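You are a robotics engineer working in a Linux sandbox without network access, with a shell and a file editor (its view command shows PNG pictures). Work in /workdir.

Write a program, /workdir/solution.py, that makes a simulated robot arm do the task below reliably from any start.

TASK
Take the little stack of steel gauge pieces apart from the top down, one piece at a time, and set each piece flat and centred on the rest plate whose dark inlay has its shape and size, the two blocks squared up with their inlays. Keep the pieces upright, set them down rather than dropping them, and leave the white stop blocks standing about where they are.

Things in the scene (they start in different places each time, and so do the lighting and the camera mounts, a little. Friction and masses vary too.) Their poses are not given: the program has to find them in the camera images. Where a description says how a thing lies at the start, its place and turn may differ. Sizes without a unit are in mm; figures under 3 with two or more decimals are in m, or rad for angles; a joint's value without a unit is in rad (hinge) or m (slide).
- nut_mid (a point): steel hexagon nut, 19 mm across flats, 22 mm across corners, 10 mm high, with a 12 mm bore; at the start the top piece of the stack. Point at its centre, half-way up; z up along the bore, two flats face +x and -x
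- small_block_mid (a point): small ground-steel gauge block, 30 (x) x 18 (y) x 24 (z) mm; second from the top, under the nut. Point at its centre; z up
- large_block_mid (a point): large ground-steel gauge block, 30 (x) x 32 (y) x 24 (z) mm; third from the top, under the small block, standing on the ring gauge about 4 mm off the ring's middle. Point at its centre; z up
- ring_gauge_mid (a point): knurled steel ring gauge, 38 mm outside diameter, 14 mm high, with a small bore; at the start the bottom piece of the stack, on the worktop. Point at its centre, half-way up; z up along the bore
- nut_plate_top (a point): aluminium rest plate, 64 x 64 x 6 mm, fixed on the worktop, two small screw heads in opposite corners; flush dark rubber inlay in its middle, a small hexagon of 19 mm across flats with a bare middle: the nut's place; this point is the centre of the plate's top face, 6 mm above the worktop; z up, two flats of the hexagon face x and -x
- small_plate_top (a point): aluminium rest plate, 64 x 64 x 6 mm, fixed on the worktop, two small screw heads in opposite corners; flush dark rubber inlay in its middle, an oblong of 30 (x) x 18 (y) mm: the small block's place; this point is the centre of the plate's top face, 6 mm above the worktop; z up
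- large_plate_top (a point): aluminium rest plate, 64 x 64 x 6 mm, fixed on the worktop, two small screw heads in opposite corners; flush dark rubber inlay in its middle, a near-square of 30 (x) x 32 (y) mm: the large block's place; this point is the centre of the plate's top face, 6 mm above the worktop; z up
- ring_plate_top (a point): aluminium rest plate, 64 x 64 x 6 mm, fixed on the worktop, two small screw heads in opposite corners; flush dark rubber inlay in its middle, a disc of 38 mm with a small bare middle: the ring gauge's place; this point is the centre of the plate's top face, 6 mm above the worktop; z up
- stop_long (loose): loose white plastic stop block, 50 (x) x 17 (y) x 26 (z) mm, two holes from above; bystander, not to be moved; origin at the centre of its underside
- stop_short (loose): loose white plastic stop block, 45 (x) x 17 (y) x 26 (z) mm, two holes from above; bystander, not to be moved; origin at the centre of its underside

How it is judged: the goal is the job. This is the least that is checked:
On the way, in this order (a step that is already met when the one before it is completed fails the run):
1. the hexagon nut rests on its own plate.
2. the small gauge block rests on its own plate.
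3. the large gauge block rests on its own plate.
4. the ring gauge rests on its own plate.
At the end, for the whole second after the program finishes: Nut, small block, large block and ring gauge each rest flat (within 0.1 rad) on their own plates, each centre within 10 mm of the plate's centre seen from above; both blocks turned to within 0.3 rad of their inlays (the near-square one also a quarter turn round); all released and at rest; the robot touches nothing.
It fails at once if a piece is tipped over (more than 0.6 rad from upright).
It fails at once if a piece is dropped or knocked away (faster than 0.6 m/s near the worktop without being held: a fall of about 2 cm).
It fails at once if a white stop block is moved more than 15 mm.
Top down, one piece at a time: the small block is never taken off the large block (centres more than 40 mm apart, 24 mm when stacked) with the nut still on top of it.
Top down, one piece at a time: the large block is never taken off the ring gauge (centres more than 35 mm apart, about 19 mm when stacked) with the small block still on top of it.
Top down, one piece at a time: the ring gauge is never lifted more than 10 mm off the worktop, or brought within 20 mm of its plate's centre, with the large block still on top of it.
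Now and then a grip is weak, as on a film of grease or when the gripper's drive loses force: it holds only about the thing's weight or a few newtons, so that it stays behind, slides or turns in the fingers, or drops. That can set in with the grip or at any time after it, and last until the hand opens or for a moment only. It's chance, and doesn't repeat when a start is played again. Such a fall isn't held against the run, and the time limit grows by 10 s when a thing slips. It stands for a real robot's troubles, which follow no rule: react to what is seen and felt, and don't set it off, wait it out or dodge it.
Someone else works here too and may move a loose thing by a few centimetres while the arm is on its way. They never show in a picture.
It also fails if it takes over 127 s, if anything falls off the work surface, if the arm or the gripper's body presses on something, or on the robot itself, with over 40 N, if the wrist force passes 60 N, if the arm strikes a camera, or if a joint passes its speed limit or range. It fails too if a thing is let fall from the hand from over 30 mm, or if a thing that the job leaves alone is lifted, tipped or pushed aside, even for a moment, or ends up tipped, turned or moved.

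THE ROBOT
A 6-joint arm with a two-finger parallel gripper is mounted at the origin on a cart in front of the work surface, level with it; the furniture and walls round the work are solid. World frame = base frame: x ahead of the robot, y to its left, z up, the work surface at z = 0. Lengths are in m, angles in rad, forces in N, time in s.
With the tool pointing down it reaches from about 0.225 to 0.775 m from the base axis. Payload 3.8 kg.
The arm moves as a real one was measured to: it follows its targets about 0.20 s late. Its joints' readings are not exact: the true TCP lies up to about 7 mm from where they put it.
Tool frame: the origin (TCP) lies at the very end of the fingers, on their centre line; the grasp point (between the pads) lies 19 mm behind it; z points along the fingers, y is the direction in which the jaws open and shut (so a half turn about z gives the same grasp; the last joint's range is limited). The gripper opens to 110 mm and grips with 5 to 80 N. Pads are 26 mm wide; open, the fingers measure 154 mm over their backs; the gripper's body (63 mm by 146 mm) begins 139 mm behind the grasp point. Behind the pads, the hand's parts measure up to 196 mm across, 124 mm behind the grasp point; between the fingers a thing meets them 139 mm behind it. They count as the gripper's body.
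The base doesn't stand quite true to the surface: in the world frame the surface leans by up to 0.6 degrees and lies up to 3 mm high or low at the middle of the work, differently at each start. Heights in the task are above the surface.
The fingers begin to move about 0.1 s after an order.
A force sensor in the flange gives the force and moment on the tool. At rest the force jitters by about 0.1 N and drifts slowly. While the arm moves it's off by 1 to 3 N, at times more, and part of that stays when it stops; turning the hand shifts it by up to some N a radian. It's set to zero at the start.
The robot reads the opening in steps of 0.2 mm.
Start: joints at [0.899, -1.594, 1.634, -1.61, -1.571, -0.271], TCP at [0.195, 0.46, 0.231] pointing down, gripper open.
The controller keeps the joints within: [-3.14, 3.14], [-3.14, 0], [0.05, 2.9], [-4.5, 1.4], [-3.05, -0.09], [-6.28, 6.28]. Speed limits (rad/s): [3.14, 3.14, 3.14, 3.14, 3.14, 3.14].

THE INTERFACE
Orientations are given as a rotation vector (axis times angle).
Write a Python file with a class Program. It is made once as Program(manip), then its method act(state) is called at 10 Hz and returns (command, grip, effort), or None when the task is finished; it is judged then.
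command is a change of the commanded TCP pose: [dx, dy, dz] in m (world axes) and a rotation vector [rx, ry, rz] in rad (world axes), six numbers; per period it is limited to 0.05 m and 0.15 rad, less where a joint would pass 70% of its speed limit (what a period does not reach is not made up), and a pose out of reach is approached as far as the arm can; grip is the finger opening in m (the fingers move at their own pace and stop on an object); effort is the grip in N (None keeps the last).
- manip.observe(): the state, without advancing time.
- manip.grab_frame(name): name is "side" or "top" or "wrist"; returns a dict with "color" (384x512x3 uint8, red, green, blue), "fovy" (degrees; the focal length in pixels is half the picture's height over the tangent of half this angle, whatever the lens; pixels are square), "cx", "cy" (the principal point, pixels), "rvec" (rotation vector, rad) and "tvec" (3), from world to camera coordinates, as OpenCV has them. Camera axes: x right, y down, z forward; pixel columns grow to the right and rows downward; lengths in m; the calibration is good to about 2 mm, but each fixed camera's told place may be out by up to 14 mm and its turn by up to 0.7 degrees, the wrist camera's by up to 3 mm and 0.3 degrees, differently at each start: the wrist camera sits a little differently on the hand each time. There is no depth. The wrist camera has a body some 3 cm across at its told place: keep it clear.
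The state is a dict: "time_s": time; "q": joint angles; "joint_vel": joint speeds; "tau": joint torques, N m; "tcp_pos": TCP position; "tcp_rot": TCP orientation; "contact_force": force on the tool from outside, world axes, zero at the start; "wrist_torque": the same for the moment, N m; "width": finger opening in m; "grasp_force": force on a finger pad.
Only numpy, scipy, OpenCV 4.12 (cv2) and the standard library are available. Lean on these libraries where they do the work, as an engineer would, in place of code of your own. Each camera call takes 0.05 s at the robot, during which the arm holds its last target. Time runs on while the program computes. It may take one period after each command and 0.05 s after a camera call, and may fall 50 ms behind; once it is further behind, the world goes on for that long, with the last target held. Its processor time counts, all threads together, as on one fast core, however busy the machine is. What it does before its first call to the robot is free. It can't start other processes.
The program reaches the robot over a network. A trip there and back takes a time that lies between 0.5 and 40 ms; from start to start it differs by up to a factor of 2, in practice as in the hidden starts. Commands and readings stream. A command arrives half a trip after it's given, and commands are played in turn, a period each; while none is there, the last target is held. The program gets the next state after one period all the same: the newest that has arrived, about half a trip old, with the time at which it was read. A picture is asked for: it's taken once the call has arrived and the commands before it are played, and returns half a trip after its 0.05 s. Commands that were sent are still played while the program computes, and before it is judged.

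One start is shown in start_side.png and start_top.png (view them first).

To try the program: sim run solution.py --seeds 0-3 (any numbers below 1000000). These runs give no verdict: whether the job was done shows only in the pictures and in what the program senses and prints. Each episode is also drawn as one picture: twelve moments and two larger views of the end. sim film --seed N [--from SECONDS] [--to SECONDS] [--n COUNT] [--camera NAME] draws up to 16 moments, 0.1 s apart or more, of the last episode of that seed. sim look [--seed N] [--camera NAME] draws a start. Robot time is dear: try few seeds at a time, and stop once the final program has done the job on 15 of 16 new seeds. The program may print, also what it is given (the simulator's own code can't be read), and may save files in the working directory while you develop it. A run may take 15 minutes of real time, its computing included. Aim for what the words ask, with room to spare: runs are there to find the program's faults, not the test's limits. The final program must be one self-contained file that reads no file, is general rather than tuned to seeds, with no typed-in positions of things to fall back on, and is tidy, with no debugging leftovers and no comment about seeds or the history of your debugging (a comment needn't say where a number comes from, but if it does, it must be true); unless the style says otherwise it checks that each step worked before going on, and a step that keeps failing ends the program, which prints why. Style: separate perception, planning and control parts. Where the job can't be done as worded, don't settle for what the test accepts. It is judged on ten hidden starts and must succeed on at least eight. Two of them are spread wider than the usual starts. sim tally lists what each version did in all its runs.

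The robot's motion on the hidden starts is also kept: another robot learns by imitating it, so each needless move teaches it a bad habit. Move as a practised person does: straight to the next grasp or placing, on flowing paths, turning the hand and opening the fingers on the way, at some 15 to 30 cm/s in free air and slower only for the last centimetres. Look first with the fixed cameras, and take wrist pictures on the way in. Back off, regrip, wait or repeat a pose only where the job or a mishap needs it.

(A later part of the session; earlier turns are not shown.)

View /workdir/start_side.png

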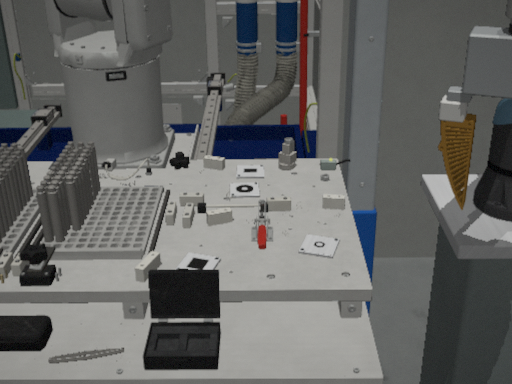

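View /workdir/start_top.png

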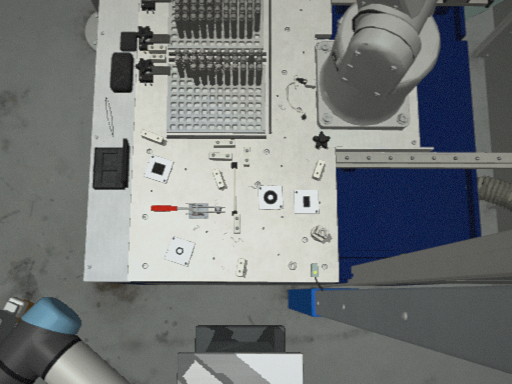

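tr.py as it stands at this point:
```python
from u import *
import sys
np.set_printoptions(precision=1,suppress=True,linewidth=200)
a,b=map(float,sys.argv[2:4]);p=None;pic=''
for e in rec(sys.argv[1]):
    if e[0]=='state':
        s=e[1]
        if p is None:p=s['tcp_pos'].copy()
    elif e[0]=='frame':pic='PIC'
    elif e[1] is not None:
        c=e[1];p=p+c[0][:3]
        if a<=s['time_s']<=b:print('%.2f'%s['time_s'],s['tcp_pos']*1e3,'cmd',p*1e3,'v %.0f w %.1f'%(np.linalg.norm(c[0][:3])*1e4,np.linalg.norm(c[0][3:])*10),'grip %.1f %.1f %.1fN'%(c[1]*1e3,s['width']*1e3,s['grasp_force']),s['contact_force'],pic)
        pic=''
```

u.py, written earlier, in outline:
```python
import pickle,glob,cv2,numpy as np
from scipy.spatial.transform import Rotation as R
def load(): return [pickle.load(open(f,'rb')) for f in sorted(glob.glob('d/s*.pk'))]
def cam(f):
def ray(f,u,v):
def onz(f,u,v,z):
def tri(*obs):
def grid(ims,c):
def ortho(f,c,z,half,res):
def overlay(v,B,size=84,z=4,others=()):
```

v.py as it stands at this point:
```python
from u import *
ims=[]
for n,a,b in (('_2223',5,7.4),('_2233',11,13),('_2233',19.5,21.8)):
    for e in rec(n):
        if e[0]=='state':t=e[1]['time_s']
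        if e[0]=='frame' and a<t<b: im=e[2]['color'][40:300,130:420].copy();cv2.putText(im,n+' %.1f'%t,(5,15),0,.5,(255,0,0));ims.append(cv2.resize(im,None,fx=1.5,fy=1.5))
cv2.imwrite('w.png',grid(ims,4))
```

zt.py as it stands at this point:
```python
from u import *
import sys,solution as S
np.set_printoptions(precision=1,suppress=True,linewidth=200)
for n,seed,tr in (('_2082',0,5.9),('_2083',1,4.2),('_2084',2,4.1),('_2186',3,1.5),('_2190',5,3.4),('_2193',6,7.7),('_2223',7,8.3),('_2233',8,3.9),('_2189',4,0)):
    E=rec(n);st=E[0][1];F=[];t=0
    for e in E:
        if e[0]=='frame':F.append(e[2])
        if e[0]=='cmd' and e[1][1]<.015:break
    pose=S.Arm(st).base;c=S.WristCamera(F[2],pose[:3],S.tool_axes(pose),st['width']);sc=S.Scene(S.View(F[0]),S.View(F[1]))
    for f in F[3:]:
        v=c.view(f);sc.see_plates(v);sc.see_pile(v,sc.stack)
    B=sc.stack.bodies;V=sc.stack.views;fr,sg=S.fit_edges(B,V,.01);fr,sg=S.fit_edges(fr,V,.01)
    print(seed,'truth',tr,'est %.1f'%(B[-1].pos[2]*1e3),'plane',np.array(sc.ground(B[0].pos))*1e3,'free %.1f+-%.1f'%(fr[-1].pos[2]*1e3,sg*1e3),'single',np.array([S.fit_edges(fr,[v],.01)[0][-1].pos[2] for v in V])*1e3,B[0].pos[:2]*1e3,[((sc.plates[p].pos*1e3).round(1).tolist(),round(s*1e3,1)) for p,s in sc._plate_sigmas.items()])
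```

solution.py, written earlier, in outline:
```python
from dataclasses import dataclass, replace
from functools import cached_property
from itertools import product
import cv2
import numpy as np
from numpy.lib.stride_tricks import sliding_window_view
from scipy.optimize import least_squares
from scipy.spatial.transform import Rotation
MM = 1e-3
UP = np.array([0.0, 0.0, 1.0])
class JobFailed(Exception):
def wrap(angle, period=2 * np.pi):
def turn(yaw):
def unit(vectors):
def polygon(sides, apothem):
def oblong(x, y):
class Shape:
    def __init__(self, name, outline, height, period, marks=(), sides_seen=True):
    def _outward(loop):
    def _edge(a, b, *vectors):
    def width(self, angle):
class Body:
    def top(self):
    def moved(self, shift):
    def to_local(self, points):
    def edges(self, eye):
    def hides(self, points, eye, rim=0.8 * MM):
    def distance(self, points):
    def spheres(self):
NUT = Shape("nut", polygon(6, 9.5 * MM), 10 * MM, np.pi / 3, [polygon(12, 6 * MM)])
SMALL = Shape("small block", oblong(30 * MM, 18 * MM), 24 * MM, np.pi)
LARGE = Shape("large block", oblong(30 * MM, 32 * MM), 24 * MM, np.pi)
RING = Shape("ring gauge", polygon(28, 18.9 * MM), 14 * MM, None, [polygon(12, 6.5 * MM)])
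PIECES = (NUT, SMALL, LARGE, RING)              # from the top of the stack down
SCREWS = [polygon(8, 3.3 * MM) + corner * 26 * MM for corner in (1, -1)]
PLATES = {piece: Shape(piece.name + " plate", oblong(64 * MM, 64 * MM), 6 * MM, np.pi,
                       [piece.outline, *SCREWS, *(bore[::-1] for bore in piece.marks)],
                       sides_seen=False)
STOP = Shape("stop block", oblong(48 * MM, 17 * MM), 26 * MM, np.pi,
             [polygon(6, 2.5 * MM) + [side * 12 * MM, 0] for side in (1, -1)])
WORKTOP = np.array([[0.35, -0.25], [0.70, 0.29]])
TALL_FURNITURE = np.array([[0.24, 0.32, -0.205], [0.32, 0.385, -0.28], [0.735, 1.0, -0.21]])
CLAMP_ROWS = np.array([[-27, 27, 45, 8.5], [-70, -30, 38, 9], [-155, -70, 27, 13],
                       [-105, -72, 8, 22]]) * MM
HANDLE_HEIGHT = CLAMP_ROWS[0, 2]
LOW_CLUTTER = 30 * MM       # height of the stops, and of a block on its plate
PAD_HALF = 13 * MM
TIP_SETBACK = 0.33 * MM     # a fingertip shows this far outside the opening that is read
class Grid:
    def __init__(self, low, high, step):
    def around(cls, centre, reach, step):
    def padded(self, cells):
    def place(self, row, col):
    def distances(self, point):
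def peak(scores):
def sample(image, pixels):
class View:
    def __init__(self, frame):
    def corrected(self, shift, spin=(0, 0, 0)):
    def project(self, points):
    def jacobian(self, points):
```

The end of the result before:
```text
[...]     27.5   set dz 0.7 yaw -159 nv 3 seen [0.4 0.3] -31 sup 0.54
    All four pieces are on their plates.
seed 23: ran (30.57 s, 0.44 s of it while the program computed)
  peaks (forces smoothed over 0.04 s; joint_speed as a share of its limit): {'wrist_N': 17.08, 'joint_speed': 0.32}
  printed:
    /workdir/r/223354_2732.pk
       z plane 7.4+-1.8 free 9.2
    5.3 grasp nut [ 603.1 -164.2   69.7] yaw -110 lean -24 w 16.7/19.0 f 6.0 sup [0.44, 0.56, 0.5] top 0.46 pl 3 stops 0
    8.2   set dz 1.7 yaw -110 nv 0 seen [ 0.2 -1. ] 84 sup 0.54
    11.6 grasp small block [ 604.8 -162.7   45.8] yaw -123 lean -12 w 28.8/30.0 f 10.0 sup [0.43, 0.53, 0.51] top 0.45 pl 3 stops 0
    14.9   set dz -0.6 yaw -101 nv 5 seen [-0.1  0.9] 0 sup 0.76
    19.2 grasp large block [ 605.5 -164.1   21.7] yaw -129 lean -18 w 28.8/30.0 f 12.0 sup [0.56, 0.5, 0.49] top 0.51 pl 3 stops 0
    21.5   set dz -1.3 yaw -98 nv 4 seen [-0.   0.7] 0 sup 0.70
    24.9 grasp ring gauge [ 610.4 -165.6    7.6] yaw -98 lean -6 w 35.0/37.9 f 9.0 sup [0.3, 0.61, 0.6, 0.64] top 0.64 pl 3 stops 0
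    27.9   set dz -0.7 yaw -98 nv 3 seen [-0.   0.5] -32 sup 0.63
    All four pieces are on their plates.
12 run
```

```bash
cd /workdir; python3 tr.py _2680 19.3 23; python3 tr.py _2630 3.2 9.6 | cut -c1-130; cat > v.py <<'E'
from u import *
import solution as S
E=rec('_2688');st=E[0][1];F=[]
for e in E:
    if e[0]=='frame':F.append(e[2])
    if e[0]=='cmd' and e[1][1]<.015:break
pose=S.Arm(st).base;c=S.WristCamera(F[2],pose[:3],S.tool_axes(pose),st['width']);sc=S.Scene(S.View(F[0]),S.View(F[1]));ims=[F[0]['color']]
print([p.pos for p in sc.plates.values()])
for f in F[3:]:
    v=c.view(f);im=v.rgb.copy()
    for p in sc.plates.values():
        for q in v.project(p.edges(v.eye)[0]): cv2.circle(im,tuple(np.clip(q,-9,999).round().astype(int).tolist()),1,(0,255,0),-1)
    print([round(v.shows(p),2) for p in sc.plates.values()]);ims.append(im)
cv2.imwrite('w.png',grid(ims,3))
E
python3 v.py
```

View /workdir/w.png

```text
19.33 [ 431.1 -224.8   30.4] cmd [ 431.2 -224.8   28.4] v 0 w 0.0 grip 36.0 48.0 0.0N [-0.1 -1.5  0.6] 
19.43 [ 431.2 -224.8   29.2] cmd [ 431.2 -224.8   28.4] v 0 w 0.0 grip 29.0 48.0 0.0N [-0.5 -2.2  0.8] 
19.53 [ 431.2 -224.7   28.7] cmd [ 431.2 -224.8   28.4] v 0 w 0.0 grip 22.0 37.8 0.0N [ 0.1 -2.  -0.1] 
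19.63 [ 431.3 -224.8   28.6] cmd [ 431.2 -224.8   28.4] v 0 w 0.0 grip 22.0 30.8 12.0N [-0.6 -2.   1.5] 
19.73 [ 431.2 -224.8   28.5] cmd [ 431.2 -224.8   29.7] v 13 w 0.0 grip 22.0 30.8 12.0N [-0.5 -1.8  2.3] 
19.83 [ 431.2 -224.8   28.5] cmd [ 431.2 -224.8   29.7] v 0 w 0.0 grip 22.0 31.2 6.8N [-0.5 -2.3  0.3] 
19.93 [ 431.2 -224.7   28.9] cmd [ 431.2 -224.8   29.7] v 0 w 0.0 grip 22.0 31.2 6.3N [-0.7 -2.2  0.5] 
20.03 [ 431.2 -224.7   29.4] cmd [ 431.2 -224.8   29.7] v 0 w 0.0 grip 22.0 31.2 6.3N [-0.4 -1.8  0.2] 
20.13 [ 431.3 -224.8   29.5] cmd [ 431.2 -224.8   29.7] v 0 w 0.0 grip 22.0 31.2 6.3N [ 0.1 -2.   0.2] 
20.23 [ 431.2 -224.8   29.6] cmd [ 431.2 -224.8   29.7] v 0 w 0.0 grip 22.0 31.2 6.3N [ 0.2 -2.1  0.5] 
20.33 [ 431.2 -224.7   29.6] cmd [ 431.2 -224.8   29.7] v 0 w 0.0 grip 22.0 31.2 6.3N [-0.  -1.7  0. ] 
20.43 [ 431.2 -224.7   29.6] cmd [ 431.2 -224.8   28.7] v 10 w 0.0 grip 22.0 31.2 6.3N [ 0.2 -1.5  0.2] 
20.53 [ 431.2 -224.7   29.6] cmd [ 431.2 -224.8   27.7] v 10 w 0.0 grip 22.0 31.2 6.3N [-0.2 -1.7  0.5] 
20.63 [ 431.2 -224.8   29.2] cmd [ 431.2 -224.8   26.7] v 10 w 0.0 grip 22.0 31.2 6.3N [-0.5 -1.3  1.3] 
20.73 [ 431.3 -224.8   28.5] cmd [ 431.2 -224.8   25.7] v 10 w 0.0 grip 22.0 31.2 6.3N [-0.3 -1.1  1.1] 
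20.83 [ 431.3 -224.8   27.6] cmd [ 431.2 -224.8   24.7] v 10 w 0.0 grip 22.0 31.5 6.3N [-0.1 -1.   0.7] 
20.93 [ 431.3 -224.8   26.6] cmd [ 431.2 -224.8   23.7] v 10 w 0.0 grip 22.0 31.5 6.3N [-0.4 -0.9  1. ] 
21.03 [ 431.2 -224.8   25.7] cmd [ 431.2 -224.8   22.7] v 10 w 0.0 grip 22.0 31.5 6.3N [-0.7 -1.1  0.2] 
21.13 [ 431.3 -224.8   24.7] cmd [ 431.2 -224.8   21.7] v 10 w 0.0 grip 22.0 31.5 6.4N [-0.6 -1.7  1. ] 
21.23 [ 431.3 -224.8   23.7] cmd [ 431.2 -224.8   20.7] v 10 w 0.0 grip 22.0 31.5 6.4N [-0.6 -1.   1.9] 
21.33 [ 431.3 -224.9   22.8] cmd [ 431.2 -224.8   19.7] v 10 w 0.0 grip 22.0 31.5 6.5N [-0.6 -0.9  3.4] 
21.43 [ 431.3 -224.9   21.7] cmd [ 431.2 -224.8   18.7] v 10 w 0.0 grip 22.0 31.7 6.2N [-0.4 -2.4  1.4] 
21.53 [ 431.3 -224.9   20.7] cmd [ 431.2 -224.8   17.7] v 10 w 0.0 grip 22.0 31.9 6.3N [-0.6 -1.5  1.6] 
21.63 [ 431.3 -224.9   19.7] cmd [ 431.2 -224.8   16.7] v 10 w 0.0 grip 22.0 31.9 6.3N [-0.1 -2.   1. ] 
21.73 [ 431.3 -224.9   18.7] cmd [ 431.2 -224.8   15.7] v 10 w 0.0 grip 22.0 32.1 6.3N [-0.2 -1.7  1.5] 
3.28 [432.8 109.6  74.7] cmd [432.8 109.5  74.2] v 0 w 0.0 grip 9.0 24.9 0.0N [3.3 3.3 0.2] 
3.38 [432.8 109.6  74.4] cmd [432.8 109.5  74.2] v 0 w 0.0 grip 9.0 17.2 1.7N [3.5 3.5 0.7] 
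3.48 [432.9 109.6  74.4] cmd [432.8 109.5  77. ] v 28 w 0.0 grip 9.0 16.5 6.0N [3.1 3.5 2. ] 
3.58 [432.8 109.5  74.4] cmd [432.8 109.5  77. ] v 0 w 0.0 grip 9.0 18.0 0.7N [3.9 3.4 0.4] 
3.68 [432.8 109.5  75.4] cmd [432.8 109.5  77. ] v 0 w 0.0 grip 9.0 18.0 0.6N [4.  3.5 0.5] 
3.78 [432.8 109.5  76.3] cmd [432.8 109.5  77. ] v 0 w 0.0 grip 9.0 17.6 0.6N [3.8 3.9 0.2] 
3.88 [432.9 109.6  76.8] cmd [432.8 109.5  77. ] v 0 w 0.0 grip 9.0 17.2 0.6N [ 3.2  3.6 -0.2] 
3.98 [432.8 109.5  76.9] cmd [432.8 109.5  77. ] v 0 w 0.0 grip 9.0 17.2 0.6N [3.5 3.3 0.4] 
4.08 [432.9 109.5  77. ] cmd [432.8 109.5  77. ] v 0 w 0.0 grip 9.0 16.9 0.6N [3.4 3.6 0. ] 
4.18 [432.8 109.6  77. ] cmd [432.8 109.5  76. ] v 10 w 0.0 grip 9.0 16.9 0.6N [3.5 3.7 0.2] 
4.28 [432.8 109.6  77. ] cmd [432.8 109.5  75. ] v 10 w 0.0 grip 9.0 16.9 0.6N [3.3 3.6 0.2] 
4.38 [432.9 109.6  76.6] cmd [432.8 109.5  74. ] v 10 w 0.0 grip 9.0 17.4 0.6N [3.6 3.2 0.1] 
4.48 [432.8 109.5  75.8] cmd [432.8 109.5  73. ] v 10 w 0.0 grip 9.0 17.8 0.6N [3.5 3.1 0.4] 
4.58 [432.9 109.5  74.9] cmd [432.8 109.5  72. ] v 10 w 0.0 grip 9.0 18.0 0.6N [3.2 3.6 0.8] 
4.68 [432.9 109.6  74. ] cmd [432.8 109.5  71. ] v 10 w 0.0 grip 9.0 18.3 0.6N [2.7 4.3 0.2] 
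4.78 [432.8 109.5  73. ] cmd [432.8 109.5  70. ] v 10 w 0.0 grip 9.0 18.5 0.6N [2.8 3.8 0.1] 
4.88 [432.8 109.6  72. ] cmd [432.8 109.5  69. ] v 10 w 0.0 grip 9.0 18.5 0.6N [3.5 3.9 0.2] 
4.98 [432.8 109.5  71. ] cmd [432.8 109.5  68. ] v 10 w 0.0 grip 9.0 18.5 0.6N [3.2 3.7 0.3] 
5.08 [432.9 109.5  70. ] cmd [432.8 109.5  67. ] v 10 w 0.0 grip 9.0 18.7 0.6N [3.2 3.5 0.6] 
5.18 [432.9 109.5  69. ] cmd [432.8 109.5  66. ] v 10 w 0.0 grip 9.0 18.7 0.7N [3.4 4.1 1.3] 
5.28 [432.9 109.5  68. ] cmd [432.8 109.5  65. ] v 10 w 0.0 grip 9.0 18.9 1.1N [2.9 4.  2.4] 
5.38 [433.  109.5  67.2] cmd [432.8 109.5  67.6] v 26 w 0.0 grip 9.0 16.9 6.8N [2.7 3.8 8.2] 
5.48 [433.2 109.5  66.7] cmd [432.8 109.5  67.6] v 0 w 0.0 grip 26.0 16.9 7.4N [ 1.4  4.4 12.9] 
5.58 [433.1 109.5  67. ] cmd [432.8 109.5  67.6] v 0 w 0.0 grip 26.0 16.9 6.9N [1.9 3.8 8.2] 
5.68 [433.  109.6  67.4] cmd [433.  109.7  68.7] v 11 w 0.0 grip 26.0 24.6 1.0N [2.9 3.4 1.9] 
5.78 [432.9 109.6  67.6] cmd [434.2 110.4  75.4] v 68 w 0.0 grip 26.0 25.7 0.6N [3.6 4.6 1.5] 
5.88 [432.9 109.7  68.3] cmd [436.7 111.8  88.7] v 136 w 0.0 grip 26.0 26.0 0.3N [3.2 4.5 1. ] 
5.98 [433.5 110.   71.8] cmd [439.6 113.5 104.3] v 160 w 0.0 grip 26.0 26.0 0.0N [2.6 4.8 0. ] 
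6.08 [435.  110.9  79.9] cmd [441.6 114.7 116.2] v 121 w 0.0 grip 110.0 26.0 0.0N [ 3.4  3.9 -0.8] 
6.18 [437.4 112.2  91.8] cmd [440.3 113.9 121.1] v 52 w 0.0 grip 110.0 26.0 0.0N [4.1 4.8 0.3] 
6.28 [439.8 113.4 104.1] cmd [438.2 112.7 121.6] v 25 w 0.0 grip 110.0 51.9 0.0N [4.4 4.4 1.1] 
6.38 [440.5 113.8 113.3] cmd [438.  112.6 121.6] v 2 w 0.0 grip 110.0 92.0 0.0N [4.  3.3 0.9] 
6.48 [439.6 113.4 118.2] cmd [438.  112.6 121.6] v 0 w 0.0 grip 110.0 107.8 0.0N [3.7 3.6 0.6] 
6.58 [438.7 113.  120.3] cmd [438.  112.6 121.6] v 0 w 0.0 grip 110.0 109.8 0.0N [3.4 3.8 0.4] 
6.68 [438.3 112.8 121.2] cmd [437.3 111.7 121.6] v 12 w 0.1 grip 110.0 110.0 0.0N [ 2.9  3.  -0.5] PIC
6.96 [438.  112.6 121.6] cmd [435.2 108.7 121.6] v 36 w 0.3 grip 110.0 110.0 0.0N [ 2.7  3.6 -0.6] 
7.06 [437.7 112.1 121.6] cmd [434.5 107.8 121.6] v 12 w 0.1 grip 110.0 110.0 0.0N [4.1 3.2 0.2] 
7.16 [436.6 110.6 121.6] cmd [434.4 107.8 121.6] v 1 w 0.1 grip 110.0 110.0 0.0N [ 3.4  4.1 -0. ] PIC
7.31 [435.1 108.7 121.6] cmd [434.3 108.  121.6] v 2 w 0.2 grip 110.0 110.0 0.0N [3.4 3.6 0.4] 
7.41 [434.7 108.2 121.7] cmd [434.1 108.2 121.6] v 2 w 0.2 grip 110.0 110.0 0.0N [3.1 3.5 0.5] 
7.51 [434.5 108.1 121.6] cmd [434.  108.2 121. ] v 6 w 0.1 grip 35.0 110.0 0.0N [3.4 3.9 1.2] PIC
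7.66 [434.3 108.1 121.6] cmd [434.  108.2 117.2] v 38 w 0.0 grip 35.0 110.0 0.0N [3.7 3.6 0.7] 
7.76 [434.2 108.1 121.2] cmd [434.  108.2 108.8] v 84 w 0.0 grip 35.0 84.0 0.0N [3.8 3.8 1.4] 
7.86 [434.2 108.2 119.2] cmd [434.1 108.2  97.4] v 114 w 0.0 grip 35.0 46.4 0.0N [2.6 4.5 0.8] PIC
8.02 [434.2 108.2 111.9] cmd [434.1 108.2  86.2] v 112 w 0.0 grip 35.0 35.4 0.0N [3.7 3.4 0.8] 
8.12 [434.3 108.2 104.9] cmd [434.2 108.2  78.3] v 79 w 0.0 grip 35.0 35.0 0.0N [2.5 3.2 0.8] 
8.22 [434.3 108.2  95.6] cmd [434.2 108.2  74.9] v 34 w 0.0 grip 35.0 35.0 0.0N [ 3.4  3.7 -0.2] 
8.32 [434.2 108.2  86.8] cmd [434.2 108.2  74.4] v 5 w 0.0 grip 35.0 35.0 0.0N [3.8 4.1 0.4] 
8.42 [434.1 108.2  80.3] cmd [434.2 108.2  74.4] v 0 w 0.0 grip 35.0 35.0 0.0N [ 3.9  3.7 -0.2] 
8.52 [434.2 108.2  76.9] cmd [434.2 108.2  74.4] v 0 w 0.0 grip 23.0 35.0 0.0N [3.3 3.9 0. ] 
8.62 [434.1 108.2  75.3] cmd [434.2 108.2  74.4] v 0 w 0.0 grip 16.0 35.0 0.0N [3.4 3.6 0.3] 
8.72 [434.2 108.2  74.8] cmd [434.2 108.2  74.4] v 0 w 0.0 grip 9.0 24.9 0.0N [3.5 3.1 0.6] 
8.82 [434.2 108.2  74.6] cmd [434.2 108.2  74.4] v 0 w 0.0 grip 9.0 17.2 1.6N [3.5 2.6 0.9] 
8.92 [434.2 108.2  74.5] cmd [434.2 108.2  74.4] v 0 w 0.0 grip 9.0 14.7 6.0N [3.  3.2 1. ] 
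9.02 [434.2 108.2  74.5] cmd [434.2 108.2  77.2] v 28 w 0.0 grip 9.0 14.7 6.0N [3.7 3.2 1.3] 
9.12 [434.1 108.2  74.6] cmd [434.2 108.2  85.8] v 86 w 0.0 grip 9.0 14.7 6.0N [3.3 3.1 0.6] 
9.22 [434.1 108.2  76. ] cmd [434.3 107.3  88.4] v 27 w 0.0 grip 9.0 14.7 6.0N [ 3.2  3.5 -0.6] 
9.32 [434.1 108.1  80.2] cmd [434.9 101.7  88.4] v 57 w 0.0 grip 9.0 14.7 6.0N [ 3.1  2.9 -0.3] 
9.42 [434.4 107.6  84.6] cmd [436.4  88.2  88.4] v 135 w 0.0 grip 9.0 14.7 6.0N [3.2 4.2 0.1] 
9.52 [434.7 104.6  86.9] cmd [438.8  67.1  88.4] v 213 w 0.0 grip 9.0 14.7 6.0N [3.2 4.  0.5] 
[array([ 4.85318614e-01, -5.32487095e-02, -6.25140230e-09]), array([ 5.77881206e-01, -1.95778178e-01, -4.28769819e-09]), array([ 4.71793542e-01, -1.68401159e-01, -1.42133353e-09]), array([ 6.23458165e-01,  2.49172135e-01, -2.08907961e-09])]
[0.0, 0.0, 0.0, 0.0]
[0.23, 0.0, 0.0, 0.0]
```

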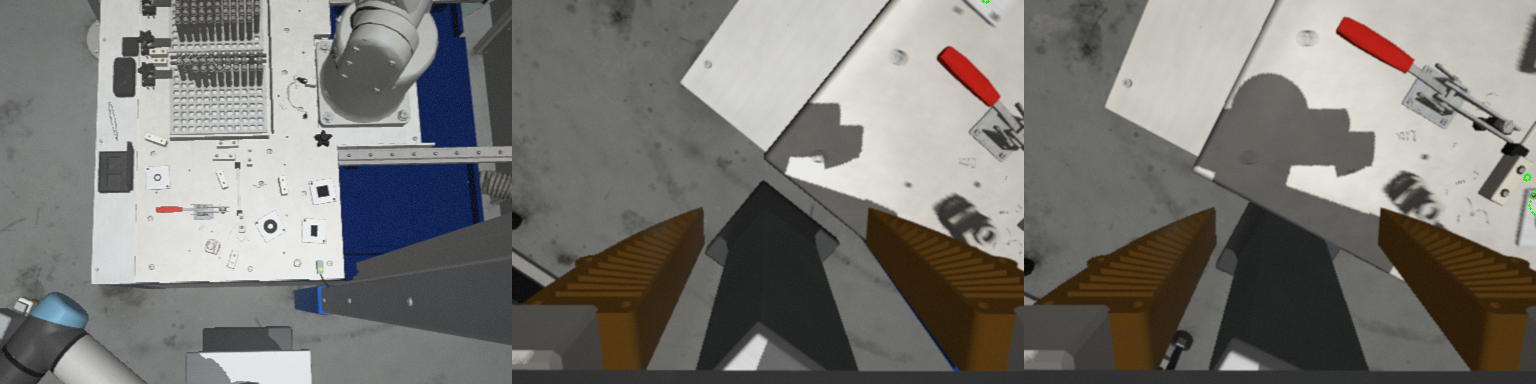

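```bash
cd /workdir; python3 tr.py _2688 1.0 3.2 | cut -c1-140; cat > zt.py <<'E'
from u import *
import sys,solution as S,io,contextlib
np.set_printoptions(precision=1,suppress=True,linewidth=200)
rows=[]
for n,f in enumerate(sorted(glob.glob('r/2232[5-9]*')+glob.glob('r/2233*'))):
    it=iter(rec(f[2:]))
    class M:
        def grab_frame(s,n):
            e=next(it);assert e[0]=='frame';return e[2]
    dz=[]
    class P(S.Program):
        def grasp(s):
            s.b=s.pile.top;s.g=s.pile.bodies[-1].pos[2];yield from super().grasp()
        def release(s):
            h=s.hold;p=s.scene.plates[h.shape];d=h.body(s.arm.goal).pos[2]-p.top
            if h.shape is not S.NUT: dz.append([*s.b.pos[:2],s.g-d])
            if s.scene.views_of_plate(h.shape)>1: rows.append([n,*p.pos,0])
            yield from super().release()
    p=P(M())
    try:
        for e in it:
            if e[0]=='state':p.act(e[1])
    except AssertionError: print('div')
    rows.append([n,*np.mean(dz,0),1])
A=np.array(rows);pickle.dump(A,open('z.pk','wb'));N=int(A[:,0].max())+1
r=np.hypot(A[:,1],A[:,2])-.55
for name,X in (('r',np.c_[r,A[:,4]]),('r,y',np.c_[r,A[:,2],A[:,4]]),('r2',np.c_[r,r*r,A[:,2],A[:,4]])):
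    X=np.c_[X,np.eye(N)[A[:,0].astype(int)]];c=np.linalg.lstsq(X,A[:,3],rcond=None)[0];print(name,c[:-N]*1e3,c[-N:]*1e3,np.std(A[:,3]-X@c)*1e3)
for n in range(N):
    a=A[A[:,0]==n]
    X=np.c_[np.ones(len(a)),a[:,1]-.53,a[:,2]];c=np.linalg.lstsq(X,a[:,3],rcond=None)[0];print(n,c*1e3,(a[:,3]-X@c)*1e3)
E
python3 zt.py | grep -v All
```

```text
1.02 [210.  438.5 223.6] cmd [247.1 381.5 203.9] v 281 w 0.6 grip 110.4 110.4 0.0N [ 1.4  0.8 -0.4] 
1.12 [221.6 421.4 217.7] cmd [261.9 358.9 196.1] v 281 w 0.6 grip 110.4 110.4 0.0N [0.5 0.3 0. ] 
1.22 [235.2 401.2 210.8] cmd [276.8 336.4 188.3] v 281 w 0.6 grip 110.4 110.4 0.0N [ 0.8 -0.7 -0.8] 
1.32 [249.7 379.6 203.3] cmd [291.7 313.8 180.5] v 281 w 0.6 grip 110.4 110.4 0.0N [ 1.   1.2 -1. ] 
1.42 [264.4 357.5 195.7] cmd [306.5 291.3 172.7] v 281 w 0.6 grip 110.4 110.4 0.0N [ 1.1 -0.5 -1.7] 
1.52 [279.2 335.1 187.9] cmd [321.4 268.8 164.9] v 281 w 0.6 grip 110.4 110.4 0.0N [ 1.6  1.2 -1.4] 
1.62 [294.  312.7 180. ] cmd [336.3 246.2 157.1] v 281 w 0.6 grip 110.4 110.4 0.0N [-0.7  0.4 -0.6] 
1.72 [308.9 290.2 172.2] cmd [351.1 223.7 149.3] v 281 w 0.6 grip 110.4 110.4 0.0N [ 1.9 -0.1 -1.1] 
1.82 [323.7 267.7 164.4] cmd [366.  201.1 141.6] v 281 w 0.6 grip 110.4 110.4 0.0N [ 0.1 -1.9 -1.9] PIC
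1.97 [343.3 237.4 153.9] cmd [380.8 178.6 133.8] v 281 w 0.6 grip 110.4 110.4 0.0N [2.5 0.3 0.1] 
2.07 [355.3 219.2 147.6] cmd [395.7 156.  126. ] v 281 w 0.6 grip 110.4 110.4 0.0N [2.2 1.  0. ] 
2.17 [368.9 198.9 140.6] cmd [409.1 133.7 117.9] v 273 w 0.6 grip 35.0 110.4 0.0N [-0.   0.6 -0.5] PIC
2.33 [388.5 168.5 130.1] cmd [416.7 111.5 107.6] v 256 w 0.8 grip 35.0 110.4 0.0N [ 0.2 -0.2 -0. ] 
2.42 [399.1 151.1 123.8] cmd [418.4  93.8  94.7] v 219 w 0.8 grip 35.0 84.5 0.0N [-0.4 -1.  -0.5] 
2.52 [408.8 131.4 115.6] cmd [418.   85.6  81.6] v 155 w 0.4 grip 35.0 46.6 0.0N [ 1.1 -1.  -0.5] 
2.62 [414.7 112.2 105.1] cmd [417.9  84.6  71.5] v 102 w 0.0 grip 35.0 36.5 0.0N [ 2.7 -1.5 -1.2] 
2.73 [417.2  97.9  93.2] cmd [417.9  84.6  66.2] v 53 w 0.0 grip 35.0 35.2 0.0N [ 2.5 -1.9 -1.1] 
2.83 [417.8  90.1  82. ] cmd [417.9  84.6  65.1] v 11 w 0.0 grip 35.0 35.0 0.0N [ 1.9 -1.8 -0.9] 
2.92 [417.9  86.7  73.5] cmd [417.9  84.6  65.1] v 0 w 0.0 grip 35.0 35.0 0.0N [ 1.  -1.  -0.6] 
3.02 [417.8  85.4  68.7] cmd [417.9  84.6  65.1] v 0 w 0.0 grip 23.0 35.0 0.0N [ 2.3 -1.1 -1. ] 
3.12 [417.9  84.9  66.5] cmd [417.9  84.6  65.1] v 0 w 0.0 grip 16.0 35.0 0.0N [ 1.4 -0.7 -0.6] 
6.1 s, nut: the grip gave way, so it was put back.
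Stopping: nothing is felt under the large block.
r [11.6 -0.3] [5.7 5.7 5.  3.1 8.1 5.3 6.5 5.8 5.6 6.5 3.5 7. ] 1.3496740259902265
r,y [11.5 -1.  -0.2] [5.6 5.7 5.  3.1 8.2 5.3 6.5 5.8 5.6 6.5 3.5 7. ] 1.3388486472010164
r2 [11.8 28.7 -1.3 -0.3] [5.5 5.6 4.9 2.9 8.1 5.  6.4 5.6 5.4 6.3 3.3 6.8] 1.3351310136550691
0 [ 5.6 14.9 -6.8] [ 0.3 -0.1 -0.3 -0.   0.1]
1 [5.6 7.5 3. ] [ 0.2 -0.1 -0.   0.  -0.1]
2 [ 5.1 15.2 -5.4] [-0.1  0.2  0.3 -0.1 -0.4]
3 [3.2 4.2 9.5] [ 0.1  0.   0.3 -0.5  0. ]
4 [ 8.2  7.3 -4.5] [-0.1  0.1 -0.1  0.1]
5 [ 5.2 10.   7.4] [-0.1 -0.  -0.2  0.2  0.1]
6 [ 9.9 58.8 -4.5] [-0.  0.  0.]
7 [ 6.4 26.9  9.6] [ 0.2  0.5 -0.3 -0.2 -0.2]
8 [ 5.8 16.  -8.8] [-0.1  0.  -0.   0. ]
9 [ 6.4 -5.4 -9. ] [ 0.1  0.2  0.2 -0.2 -0.3]
10 [ 3.6  3.7 -3.4] [ 1.   0.7  0.  -1.4 -0.3]
11 [ 7.  10.6 -5.5] [-0.2  0.2  0.1 -0.1]
```

```bash
cd /workdir; wc -l src/*; cat src/a_head.py src/c_plan.py
```

```bash
cd /workdir; cat src/d_control.py; cat dev.py
```

```bash
cd /workdir; head -c 29000 src/b_vision.py
```

```bash
cd /workdir; tail -c +29001 src/b_vision.py; sim tally
```

```text
  181 src/a_head.py
  654 src/b_vision.py
  346 src/c_plan.py
  489 src/d_control.py
 1670 total
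"""Take a stack of gauge pieces apart and set each piece on its own rest plate.

Perception  finds plates and stack with the fixed cameras, then fits edge models of
            them to wrist pictures taken on the way in.
Planning    chooses grasps and routes that keep arm and fingers clear of the cell.
Control     adds up smooth, overlapping strokes and watches force and grip.
Program     runs the job piece by piece and checks every step.

Units are m, rad, N and s; coordinates are in the robot's base frame.
"""
from dataclasses import dataclass, replace
from functools import cached_property
from itertools import product

import cv2
import numpy as np
from numpy.lib.stride_tricks import sliding_window_view
from scipy.optimize import least_squares
from scipy.spatial.transform import Rotation

cv2.setNumThreads(1)

MM = 1e-3
UP = np.array([0.0, 0.0, 1.0])


class JobFailed(Exception):
    """The job cannot go on; the message says why."""


def wrap(angle, period=2 * np.pi):
    """The angle reduced to within half a period of zero."""
    return (angle + period / 2) % period - period / 2


def turn(yaw):
    """Matrix of a turn about the vertical."""
    c, s = np.cos(yaw), np.sin(yaw)
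    return np.array([[c, -s, 0.0], [s, c, 0.0], [0.0, 0.0, 1.0]])


def unit(vectors):
    return vectors / np.linalg.norm(vectors, axis=-1, keepdims=True)


# ======================================================================================
# The things and the cell
# ======================================================================================

def polygon(sides, apothem):
    """Corners of a regular polygon with a flat facing +x."""
    angles = (np.arange(sides) + 0.5) * 2 * np.pi / sides
    return apothem / np.cos(np.pi / sides) * np.c_[np.cos(angles), np.sin(angles)]


def oblong(x, y):
    return np.array([[x, y], [-x, y], [-x, -y], [x, -y]]) / 2


class Shape:
    """An upright convex prism, origin in its underside, with points along its edges.

    `period` is the turn that maps the shape onto itself, None for a round one.
    `marks` are outlines on its top face: dark inside if they run anticlockwise,
    bright inside if clockwise.
    """

    def __init__(self, name, outline, height, period, marks=(), sides_seen=True):
        self.name, self.outline, self.height = name, outline, height
        self.period, self.marks = period, marks
        self.normals = self._outward(outline)
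        self.apothems = np.sum(self.normals[:, :2] * outline, axis=1)

        # One row for each edge point: its place, its direction, the two faces that meet
        # there and the way to the brighter side (upright faces are mostly the darker).
        rows = []
        for loop in marks:
            for a, b, out in zip(loop, np.roll(loop, -1, axis=0), self._outward(loop)):
                rows += self._edge(np.r_[a, height], np.r_[b, height], UP, UP, out)
        for i in range(len(outline) if sides_seen else 0):
            a, b = outline[i], outline[(i + 1) % len(outline)]
            side, before = self.normals[i], self.normals[i - 1]
            rows += self._edge(np.r_[a, height], np.r_[b, height], side, UP, -side)
            rows += self._edge(np.r_[a, 0], np.r_[b, 0], side, side, side)
            rows += self._edge(np.r_[a, 0], np.r_[a, height], side, before, side + before)
        self.points, self.tangents, self.faces_a, self.faces_b, self.bright = np.swapaxes(rows, 0, 1)
        self.upright = self.tangents[:, 2] > 0.5

    @staticmethod
    def _outward(loop):
        along = unit(np.roll(loop, -1, axis=0) - loop)
        return np.c_[along[:, 1], -along[:, 0], np.zeros(len(loop))]

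    @staticmethod
    def _edge(a, b, *vectors):
        count = max(1, round(np.linalg.norm(b - a) / (3 * MM)))
        return [(a + (b - a) * (i + 0.5) / count, unit(b - a), *vectors) for i in range(count)]

    def width(self, angle):
        """Size along a direction given in the shape's own frame."""
        return np.ptp(self.outline @ [np.cos(angle), np.sin(angle)])


@dataclass(frozen=True, eq=False)
class Body:
    """A shape at a place: `pos` is the centre of its underside."""
    shape: Shape
    pos: np.ndarray
    yaw: float = 0.0

    @property
    def top(self):
        return self.pos[2] + self.shape.height

    def moved(self, shift):
        return replace(self, pos=self.pos + shift)

    def to_local(self, points):
        return (points - self.pos) @ turn(self.yaw)

    def edges(self, eye):
        """Points, directions and bright sides (zero if unknown) of the edges facing `eye`."""
        shape, rot = self.shape, turn(self.yaw)
        sight = self.to_local(eye) - shape.points
        a = np.sum(shape.faces_a * sight, axis=1) > 0
        b = np.sum(shape.faces_b * sight, axis=1) > 0
        seen = np.where(shape.upright & (shape.period is None), a ^ b, a | b)
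        bright = shape.bright * np.where(shape.upright, a ^ b, a)[:, None]
        return (shape.points[seen] @ rot.T + self.pos, shape.tangents[seen] @ rot.T,
                bright[seen] @ rot.T)

    def hides(self, points, eye, rim=0.8 * MM):
        """Which of the points lie behind this body as seen from `eye`."""
        planes = np.vstack([self.shape.normals, UP, -UP])
        limits = np.r_[self.shape.apothems + rim, self.shape.height + rim, -0.1 * MM]
        start = self.to_local(points)
        rate = (self.to_local(eye) - start) @ planes.T + 1e-12
        crossing = (limits - start @ planes.T) / rate
        enter = np.where(rate < 0, crossing, 0.0).max(axis=1)
        leave = np.where(rate > 0, crossing, 1.0).min(axis=1)
        return np.maximum(enter, 0.0) < leave

    def distance(self, points):
        """How far points are outside the body, measured to its nearest face plane."""
        local = self.to_local(points)
        sideways = (local @ self.shape.normals.T - self.shape.apothems).max(axis=-1)
        return np.maximum(sideways, np.maximum(local[..., 2] - self.shape.height, -local[..., 2]))

    def spheres(self):
        """The rim of the top face as an obstacle: rows of (x, y, z, radius)."""
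        rim = self.shape.points[self.shape.points[:, 2] > self.shape.height - 1e-6][::2]
        return np.c_[rim @ turn(self.yaw).T + self.pos, np.zeros(len(rim))]


NUT = Shape("nut", polygon(6, 9.5 * MM), 10 * MM, np.pi / 3, [polygon(12, 6 * MM)])
SMALL = Shape("small block", oblong(30 * MM, 18 * MM), 24 * MM, np.pi)
LARGE = Shape("large block", oblong(30 * MM, 32 * MM), 24 * MM, np.pi)
RING = Shape("ring gauge", polygon(28, 18.9 * MM), 14 * MM, None, [polygon(12, 6.5 * MM)])
PIECES = (NUT, SMALL, LARGE, RING)              # from the top of the stack down

SCREWS = [polygon(8, 3.3 * MM) + corner * 26 * MM for corner in (1, -1)]
PLATES = {piece: Shape(piece.name + " plate", oblong(64 * MM, 64 * MM), 6 * MM, np.pi,
                       [piece.outline, *SCREWS, *(bore[::-1] for bore in piece.marks)],
                       sides_seen=False)
          for piece in PIECES}
STOP = Shape("stop block", oblong(48 * MM, 17 * MM), 26 * MM, np.pi,
             [polygon(6, 2.5 * MM) + [side * 12 * MM, 0] for side in (1, -1)])

# The cell: the free part of the worktop, and as (x from, x to, y up to) the tall
# furniture along its right-hand side: door post, frame post and the neighbouring robot.
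WORKTOP = np.array([[0.35, -0.25], [0.70, 0.29]])
TALL_FURNITURE = np.array([[0.24, 0.32, -0.205], [0.32, 0.385, -0.28], [0.735, 1.0, -0.21]])

# The toggle clamp as rows of spheres (from y, to y, height, radius) about its red handle.
CLAMP_ROWS = np.array([[-27, 27, 45, 8.5], [-70, -30, 38, 9], [-155, -70, 27, 13],
                       [-105, -72, 8, 22]]) * MM
HANDLE_HEIGHT = CLAMP_ROWS[0, 2]
LOW_CLUTTER = 30 * MM       # height of the stops, and of a block on its plate

PAD_HALF = 13 * MM
TIP_SETBACK = 0.33 * MM     # a fingertip shows this far outside the opening that is read


# ======================================================================================
# Planning
# ======================================================================================
# A pose is (x, y, z, yaw, lean): the TCP, the heading of the tool's x axis, and a lean
# about the jaw axis. The pads stay upright at any lean, so a piece taken and set down
# with the same lean stays upright too. Leaning keeps the forearm off the door post.

YAW, LEAN = 3, 4
RISE = np.array([0.0, 0, 1, 0, 0])
LEANS = np.radians([0, -6, 6, -12, 12, -18, 18, -24, 24, -30, 30, -36, 36])
YAW_MIDDLE, YAW_RANGE = -np.pi, 4.4     # well inside the last joint's range
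ARM_MARGIN = 15 * MM
FINGER_MARGIN = 3 * MM
TIP_GAP = 4 * MM            # from the fingertips to whatever the piece stands on
JAW_ROOM = 8 * MM           # on each side of a piece when reaching for it
RELEASE_ROOM = 3.5 * MM     # and when letting it go
HEADROOM = 14 * MM          # over obstacles on the way
SLIDE_HEIGHT = 3 * MM       # of a piece over its plate when it goes in under the clamp

SPEED, VERTICAL_SPEED, ACCELERATION = 0.27, 0.16, 1.0
TURN_SPEED, TURN_ACCELERATION = 1.15, 4.0
RAMP = 0.5                  # longest time for speeding up or slowing down


def tool_axes(poses):
    """Rotation matrices (tool axes in columns) for an array of poses."""
    cy, sy = np.cos(poses[..., YAW]), np.sin(poses[..., YAW])
    cl, sl = np.cos(poses[..., LEAN]), np.sin(poses[..., LEAN])
    return np.stack([np.stack([cy * cl, sy, -cy * sl], -1), np.stack([sy * cl, -cy, -sy * sl], -1),
                     np.stack([-sl, 0 * sl, -cl], -1)], -2)


def as_pose(position, axes, near_yaw):
    yaw = near_yaw + wrap(np.arctan2(axes[0, 1], -axes[1, 1]) - near_yaw)
    return np.r_[position, yaw, np.arctan2(-axes[2, 0], -axes[2, 2])]


def arm_clearance(poses):
    """Distance from forearm, wrist and hand to the tall furniture, for each pose."""
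    axes = tool_axes(poses)
    tcp, tool = poses[..., :3], axes[..., 2]
    centre = tcp - 0.341 * tool
    pan = (np.arctan2(centre[..., 1], centre[..., 0])
           - np.arcsin(0.134 / np.linalg.norm(centre[..., :2], axis=-1)))
    ahead = np.stack([np.cos(pan), np.sin(pan), 0 * pan], -1)
    left = np.cross(UP, ahead)
    wrist = centre + 0.1 * unit(np.cross(left, tool)) - 0.134 * left
    out, high = np.sum(wrist * ahead, axis=-1), wrist[..., 2] - 0.163
    span = np.hypot(out, high)
    raised = np.arctan2(high, out) + np.arccos(
        np.clip((0.425 ** 2 + span ** 2 - 0.392 ** 2) / (2 * 0.425 * span), -1, 1))
    elbow = 0.425 * np.cos(raised)[..., None] * ahead

    spheres = [(elbow + (wrist - elbow) * t + 0.007 * left, 0.04) for t in np.linspace(0, 1, 14)]
    spheres += [(elbow - 0.01 * left, 0.065), (wrist - 0.02 * left, 0.045),
                (wrist + 0.134 * left, 0.06), (centre, 0.06)]
    spheres += [(tcp + axes @ offset, radius) for offset, radius in (
        ([0, 0.05, -0.16], 0.04), ([0, -0.05, -0.16], 0.04), ([0, 0.05, -0.23], 0.04),
        ([0, -0.05, -0.23], 0.04), ([-0.075, 0.014, -0.221], 0.025))]
    points = np.stack([point for point, _ in spheres], -2)[..., None, :]
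    x_from, x_to, y_to = TALL_FURNITURE.T
    gaps = np.hypot(np.maximum(0, np.maximum(x_from - points[..., 0], points[..., 0] - x_to)),
                    np.maximum(0, points[..., 1] - y_to))
    return (gaps.min(axis=-1) - [radius for _, radius in spheres]).min(axis=-1)


def finger_clearance(poses, openings, obstacles):
    """Distance from the wedge-shaped fingers to obstacle spheres, for each pose."""
    near = obstacles[np.linalg.norm(obstacles[:, :2] - poses.reshape(-1, 5)[0, :2], axis=1) < 0.13]
    local = (near[:, :3] - poses[..., None, :3]) @ tool_axes(poses)
    back = -local[..., 2]
    outward = np.abs(local[..., 1]) - np.asarray(openings)[..., None] / 2
    thickness = 3 * MM + np.minimum(0.5 * back, 10 * MM + 0.25 * back)
    gaps = np.maximum.reduce([np.abs(local[..., 0]) - PAD_HALF - 0.04 * back, -back,
                              -outward, 0.9 * (outward - thickness)])
    return (gaps - near[:, 3]).min(axis=-1, initial=1.0)


@dataclass(frozen=True, eq=False)
class Hold:
    """How a piece sits in the hand: its place and yaw relative to the TCP's heading."""
    shape: Shape
    offset: np.ndarray
    yaw: float
    lean: float

    @classmethod
    def planned(cls, body, yaw, lean):
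        """Pads astride the piece, with their lower corner just above its support."""
        sine = np.sin(lean)
        along = PAD_HALF * sine
        if body.shape is NUT:       # the low corner goes right beside the nut's short flat
            along = np.clip(28 * MM * sine, -7.5 * MM, 7.5 * MM)
        return cls(body.shape, np.array([along, 0, -TIP_GAP - PAD_HALF * abs(sine)]),
                   body.yaw - yaw, lean)

    @property
    def width(self):
        return self.shape.width(np.pi / 2 - self.yaw)

    def body(self, pose):
        return Body(self.shape, pose[:3] + turn(pose[YAW]) @ self.offset, pose[YAW] + self.yaw)

    def pose(self, place, yaw):
        """The pose that has the piece's underside at a place."""
        return np.r_[place - turn(yaw) @ self.offset, yaw, self.lean]


def yaws_near(yaw, base, period):
    """The headings base + k * period within half a turn of `yaw` that the wrist allows."""
    count = round(2 * np.pi / period)
    yaws = yaw + wrap(base + period * np.arange(count) - yaw)
    return np.where(np.abs(yaws - YAW_MIDDLE) > YAW_RANGE, YAW_MIDDLE + wrap(yaws - YAW_MIDDLE), yaws)


def face_period(shape):
    """The turn between one way of gripping a shape and the next."""
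    return 2 * np.pi / len(shape.outline) if shape.period else np.pi / 12


def pose_costs(poses, openings, obstacles):
    """Penalties for poses that bring the arm or the fingers close to something."""
    arm, fingers = arm_clearance(poses), finger_clearance(poses, openings, obstacles)
    return (2000 * np.maximum(ARM_MARGIN - arm, 0) + 50 * np.maximum(ARM_MARGIN + 8 * MM - arm, 0)
            + 2000 * np.maximum(FINGER_MARGIN - fingers, 0) + 100 * np.maximum(9 * MM - fingers, 0))


@dataclass(frozen=True, eq=False)
class Placing:
    """Heading, offset from the plate's centre, and the step aside to come down at."""
    yaw: float
    nudge: np.ndarray
    sidestep: np.ndarray
    cost: float

    def pose(self, hold, plate):
        yaw = self.yaw
        if hold.shape in (SMALL, LARGE):
            yaw += wrap(plate.yaw - hold.yaw - yaw, np.pi / 2)
        return hold.pose(np.r_[plate.pos[:2], plate.top] + self.nudge, yaw)


def find_sidestep(hold, pose, obstacles):
    """The shortest step aside from which a held piece can come down and slide to a pose."""
    def clearance(shifts):
        piece = hold.body(pose).distance(obstacles[:, :3] - shifts[..., None, :3]) - obstacles[:, 3]
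        return np.minimum(piece.min(axis=-1, initial=1.0),
                          finger_clearance(pose + shifts, hold.width, obstacles)).min(axis=-1)

    obstacles = obstacles[np.linalg.norm(obstacles[:, :2] - pose[:2], axis=1) < 0.09]
    column = np.outer(np.arange(0, 57, 8) * MM, RISE)
    if clearance(column) > FINGER_MARGIN:
        return np.zeros(3)
    angles = np.arange(12) * np.pi / 6
    for length in np.array([10, 20, 32, 45]) * MM:
        steps = length * np.c_[np.cos(angles), np.sin(angles), np.zeros((12, 3))][:, None]
        coming_down = clearance(steps + column)
        if coming_down.max() > 2 * FINGER_MARGIN:
            sliding = clearance(steps * np.linspace(0, 1, 6)[:, None] + RISE * SLIDE_HEIGHT)
            good = (coming_down > 2 * FINGER_MARGIN) & (sliding > FINGER_MARGIN / 3)
            if good.any():
                return steps[np.argmax(coming_down * good), 0, :3]
    return None


def placings(hold, yaw_now, plate, obstacles):
    """Ways to set a held piece on its plate, cheapest first, their way in not yet checked."""
    shape, centre = hold.shape, np.r_[plate.pos[:2], plate.top]
    if shape in (SMALL, LARGE):
        yaws = yaws_near(yaw_now, plate.yaw - hold.yaw, np.pi if shape is SMALL else np.pi / 2)
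    else:
        yaws = yaws_near(yaw_now, yaw_now, np.pi / 12)
    crosswise = np.abs(wrap(yaws + hold.yaw - plate.yaw, np.pi)) > 1 if shape is LARGE else 0
    effort = np.abs(yaws - yaw_now) + 0.1 * np.abs(yaws - YAW_MIDDLE) + 2.5 * crosswise

    # Only where the clamp leaves no room is the piece set a little off centre.
    nearest = obstacles[np.argmin(np.linalg.norm(obstacles[:, :2] - centre[:2], axis=1)), :3]
    away = unit((centre - nearest) * [1, 1, 0] + 1e-9)
    cramped = np.linalg.norm((centre - nearest)[:2]) < 45 * MM
    nudges = np.array([0, 2.5, 5] if cramped else [0]) * MM
    poses = np.array([hold.pose(centre, yaw) for yaw in yaws]) + np.outer(nudges, np.r_[away, 0, 0])[:, None]
    costs = effort + 1200 * nudges[:, None] + pose_costs(poses, hold.width + 2 * RELEASE_ROOM, obstacles)
    return [Placing(yaws[j], away * nudges[i], np.zeros(3), costs[i, j])
            for i, j in zip(*np.unravel_index(np.argsort(costs, axis=None)[:6], costs.shape))]


def choose_placing(hold, pose, plate, obstacles):
    """The best way to set down a piece that is held at a pose, or None."""
    best = None
    for option in placings(hold, pose[YAW], plate, obstacles):
        if best and option.cost >= best.cost:
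            break
        goal = option.pose(hold, plate)
        sidestep = find_sidestep(hold, goal, obstacles)
        if sidestep is not None:
            cost = option.cost + 25 * np.linalg.norm(sidestep) + detour_cost(pose, goal)
            if best is None or cost < best.cost:
                best = replace(option, sidestep=sidestep, cost=cost)
    return best


def choose_grasp(body, pose_now, heading_for, plate, obstacles):
    """The (yaw, lean) to take a piece with, counting the way there and on to its plate."""
    base = body.yaw + np.pi / 2 if body.shape.period else heading_for[YAW]
    options = list(product(yaws_near(heading_for[YAW], base, face_period(body.shape)), LEANS))
    holds = [Hold.planned(body, *option) for option in options]
    poses = np.array([hold.pose(body.pos, yaw) for hold, (yaw, _) in zip(holds, options)])
    costs = (pose_costs(poses, [hold.width + 2 * JAW_ROOM for hold in holds], obstacles)
             + np.abs(poses[:, YAW] - heading_for[YAW]) + 0.1 * np.abs(poses[:, YAW] - YAW_MIDDLE)
             + np.where(poses[:, LEAN] > 0, 7, 4) * np.abs(poses[:, LEAN])
             + np.abs(poses[:, LEAN] - heading_for[LEAN]))

    # What each lean costs at best over the plate puts the options in a good order.
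    all_round = yaws_near(YAW_MIDDLE, 0, np.pi / 12)
    over_plate = np.array([[[*plate.pos[:2], plate.top + TIP_GAP, yaw, lean] for yaw in all_round]
                           for lean in LEANS])
    shortfall = 2000 * np.maximum(ARM_MARGIN - 8 * MM - arm_clearance(over_plate).max(axis=1), 0)
    bounds = costs + np.tile(shortfall, len(options) // len(LEANS))

    best, best_cost = None, np.inf
    for i in np.argsort(bounds)[:24]:
        if bounds[i] >= best_cost:
            break
        placing = choose_placing(holds[i], poses[i], plate, obstacles)
        if placing:
            cost = costs[i] + placing.cost + detour_cost(pose_now, poses[i])
            if cost < best_cost:
                best, best_cost = i, cost
    if best is None or arm_clearance(poses[best]) < ARM_MARGIN / 2:
        raise JobFailed(f"no grasp of the {body.shape.name} keeps the arm and the fingers clear")
    return options[best]


@dataclass(frozen=True, eq=False)
class Stroke:
    """A smooth change of pose. A motion is the sum of overlapping strokes."""
    start: float
    duration: float
    change: np.ndarray

    @property
    def end(self):
        return self.start + self.duration

    def progress(self, times):
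        ramp = min(RAMP, self.duration / 2)

        def ramped(t):
            within = np.clip(t, 0, ramp)
            return (within - ramp / np.pi * np.sin(np.pi * within / ramp)) / 2 + np.maximum(t - ramp, 0)

        t, cruise = np.asarray(times) - self.start, self.duration - ramp
        return (ramped(t) - ramped(t - cruise)) / cruise

    def time_at(self, share):
        times = np.linspace(self.start, self.end, 40)
        return np.interp(share, self.progress(times), times)


def duration_for(distance, speed, acceleration):
    distance = abs(distance)
    if distance > speed * RAMP:
        return distance / speed + RAMP
    return max(2 * distance / speed, min(np.sqrt(2 * np.pi * distance / acceleration), 2 * RAMP))


def vertical(start, height, speed=VERTICAL_SPEED):
    return Stroke(start, max(duration_for(height, speed, ACCELERATION), 0.2), RISE * height)


def total(base, strokes, times):
    """The poses reached at the given times."""
    return base + sum((np.multiply.outer(s.progress(times), s.change) for s in strokes),
                      np.zeros(np.shape(times) + (5,)))


def crossings(start, change, least=0.0):
    """Ways across at height, plainest first, as (cost, strokes).

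    The hand may turn early or late on the way, and may swing out from the door post.
    """
    shift, spin = change * [1, 1, 0, 0, 0], change * [0, 0, 0, 1, 1]
    length = np.linalg.norm(shift)
    turning = duration_for(np.linalg.norm(spin), TURN_SPEED, TURN_ACCELERATION)
    for swing, (begin, share) in product((0, 0.04, 0.08, 0.13, 0.19), ((0, 1), (0, 0.6), (0.4, 0.6))):
        moving = duration_for(np.hypot(length, 3 * swing), SPEED, ACCELERATION)
        duration = max(moving, turning / share, least, 0.3)
        strokes = [Stroke(start, duration, shift), Stroke(start + begin * duration, share * duration, spin)]
        if swing:
            out = np.eye(5)[1] * swing
            strokes += [Stroke(start, duration / 2, out), Stroke(start + duration / 2, duration / 2, -out)]
        yield 10 * swing + 0.5 * (share < 1), strokes


def clear_crossing(base, others, ways):
    """The first of the ways that keeps the arm clear, as (cost, strokes), or None."""
    for cost, strokes in ways:
        times = np.linspace(strokes[0].start, strokes[0].end, 24)
        gaps = arm_clearance(total(base, others + strokes, times))
        if gaps.min() > min(ARM_MARGIN, gaps[0], gaps[-1]) - 3 * MM:
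            return cost, strokes
    return None


def detour_cost(start, goal):
    way = clear_crossing(start, [], crossings(0.0, goal - start))
    return way[0] if way else 50.0


def travel_height(start, goal, floor, obstacles):
    """How high the lowest point of the hand or its load has to be between two poses."""
    path = np.linspace(start[:2], goal[:2], 30)
    gaps = np.linalg.norm(obstacles[:, None, :2] - path, axis=2).min(axis=1) - obstacles[:, 3]
    tops = (obstacles[:, 2] + obstacles[:, 3])[gaps < 50 * MM]
    return tops.max(initial=floor + LOW_CLUTTER) + HEADROOM


def plan_route(now, base, running, goal):
    """Strokes to add to the running ones for an arc up to the goal's height and across."""
    here = total(base, running, now)
    change = goal - base - sum((s.change for s in running), np.zeros(5))
    strokes, leave = [], now
    if change[2] > 1 * MM:
        strokes.append(vertical(now, change[2]))
    if goal[2] > here[2] + 8 * MM:
        times = now + np.arange(0, 2, 0.05)
        clear = min(goal[2] - 4 * MM, max(here[2] + 20 * MM, goal[2] - 25 * MM))
        leave = times[np.argmax(total(base, running + strokes, times)[:, 2] >= clear)]

    least = crossing_end(running, leave) - leave
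    way = clear_crossing(base, running + strokes, crossings(leave, change, least))
    if way is None:
        raise JobFailed("no route keeps the arm clear of the door post")
    strokes += way[1]
    if change[2] < -20 * MM:
        sink = vertical(leave, change[2])
        strokes.append(replace(sink, duration=max(sink.duration, way[1][0].duration)))
    return strokes


def crossing_end(strokes, now):
    """When the hand stops moving across and turning."""
    return max([now] + [s.end for s in strokes
                        if np.linalg.norm(s.change[:2]) > 4 * MM or np.abs(s.change[YAW:]).max() > 0.1])
```

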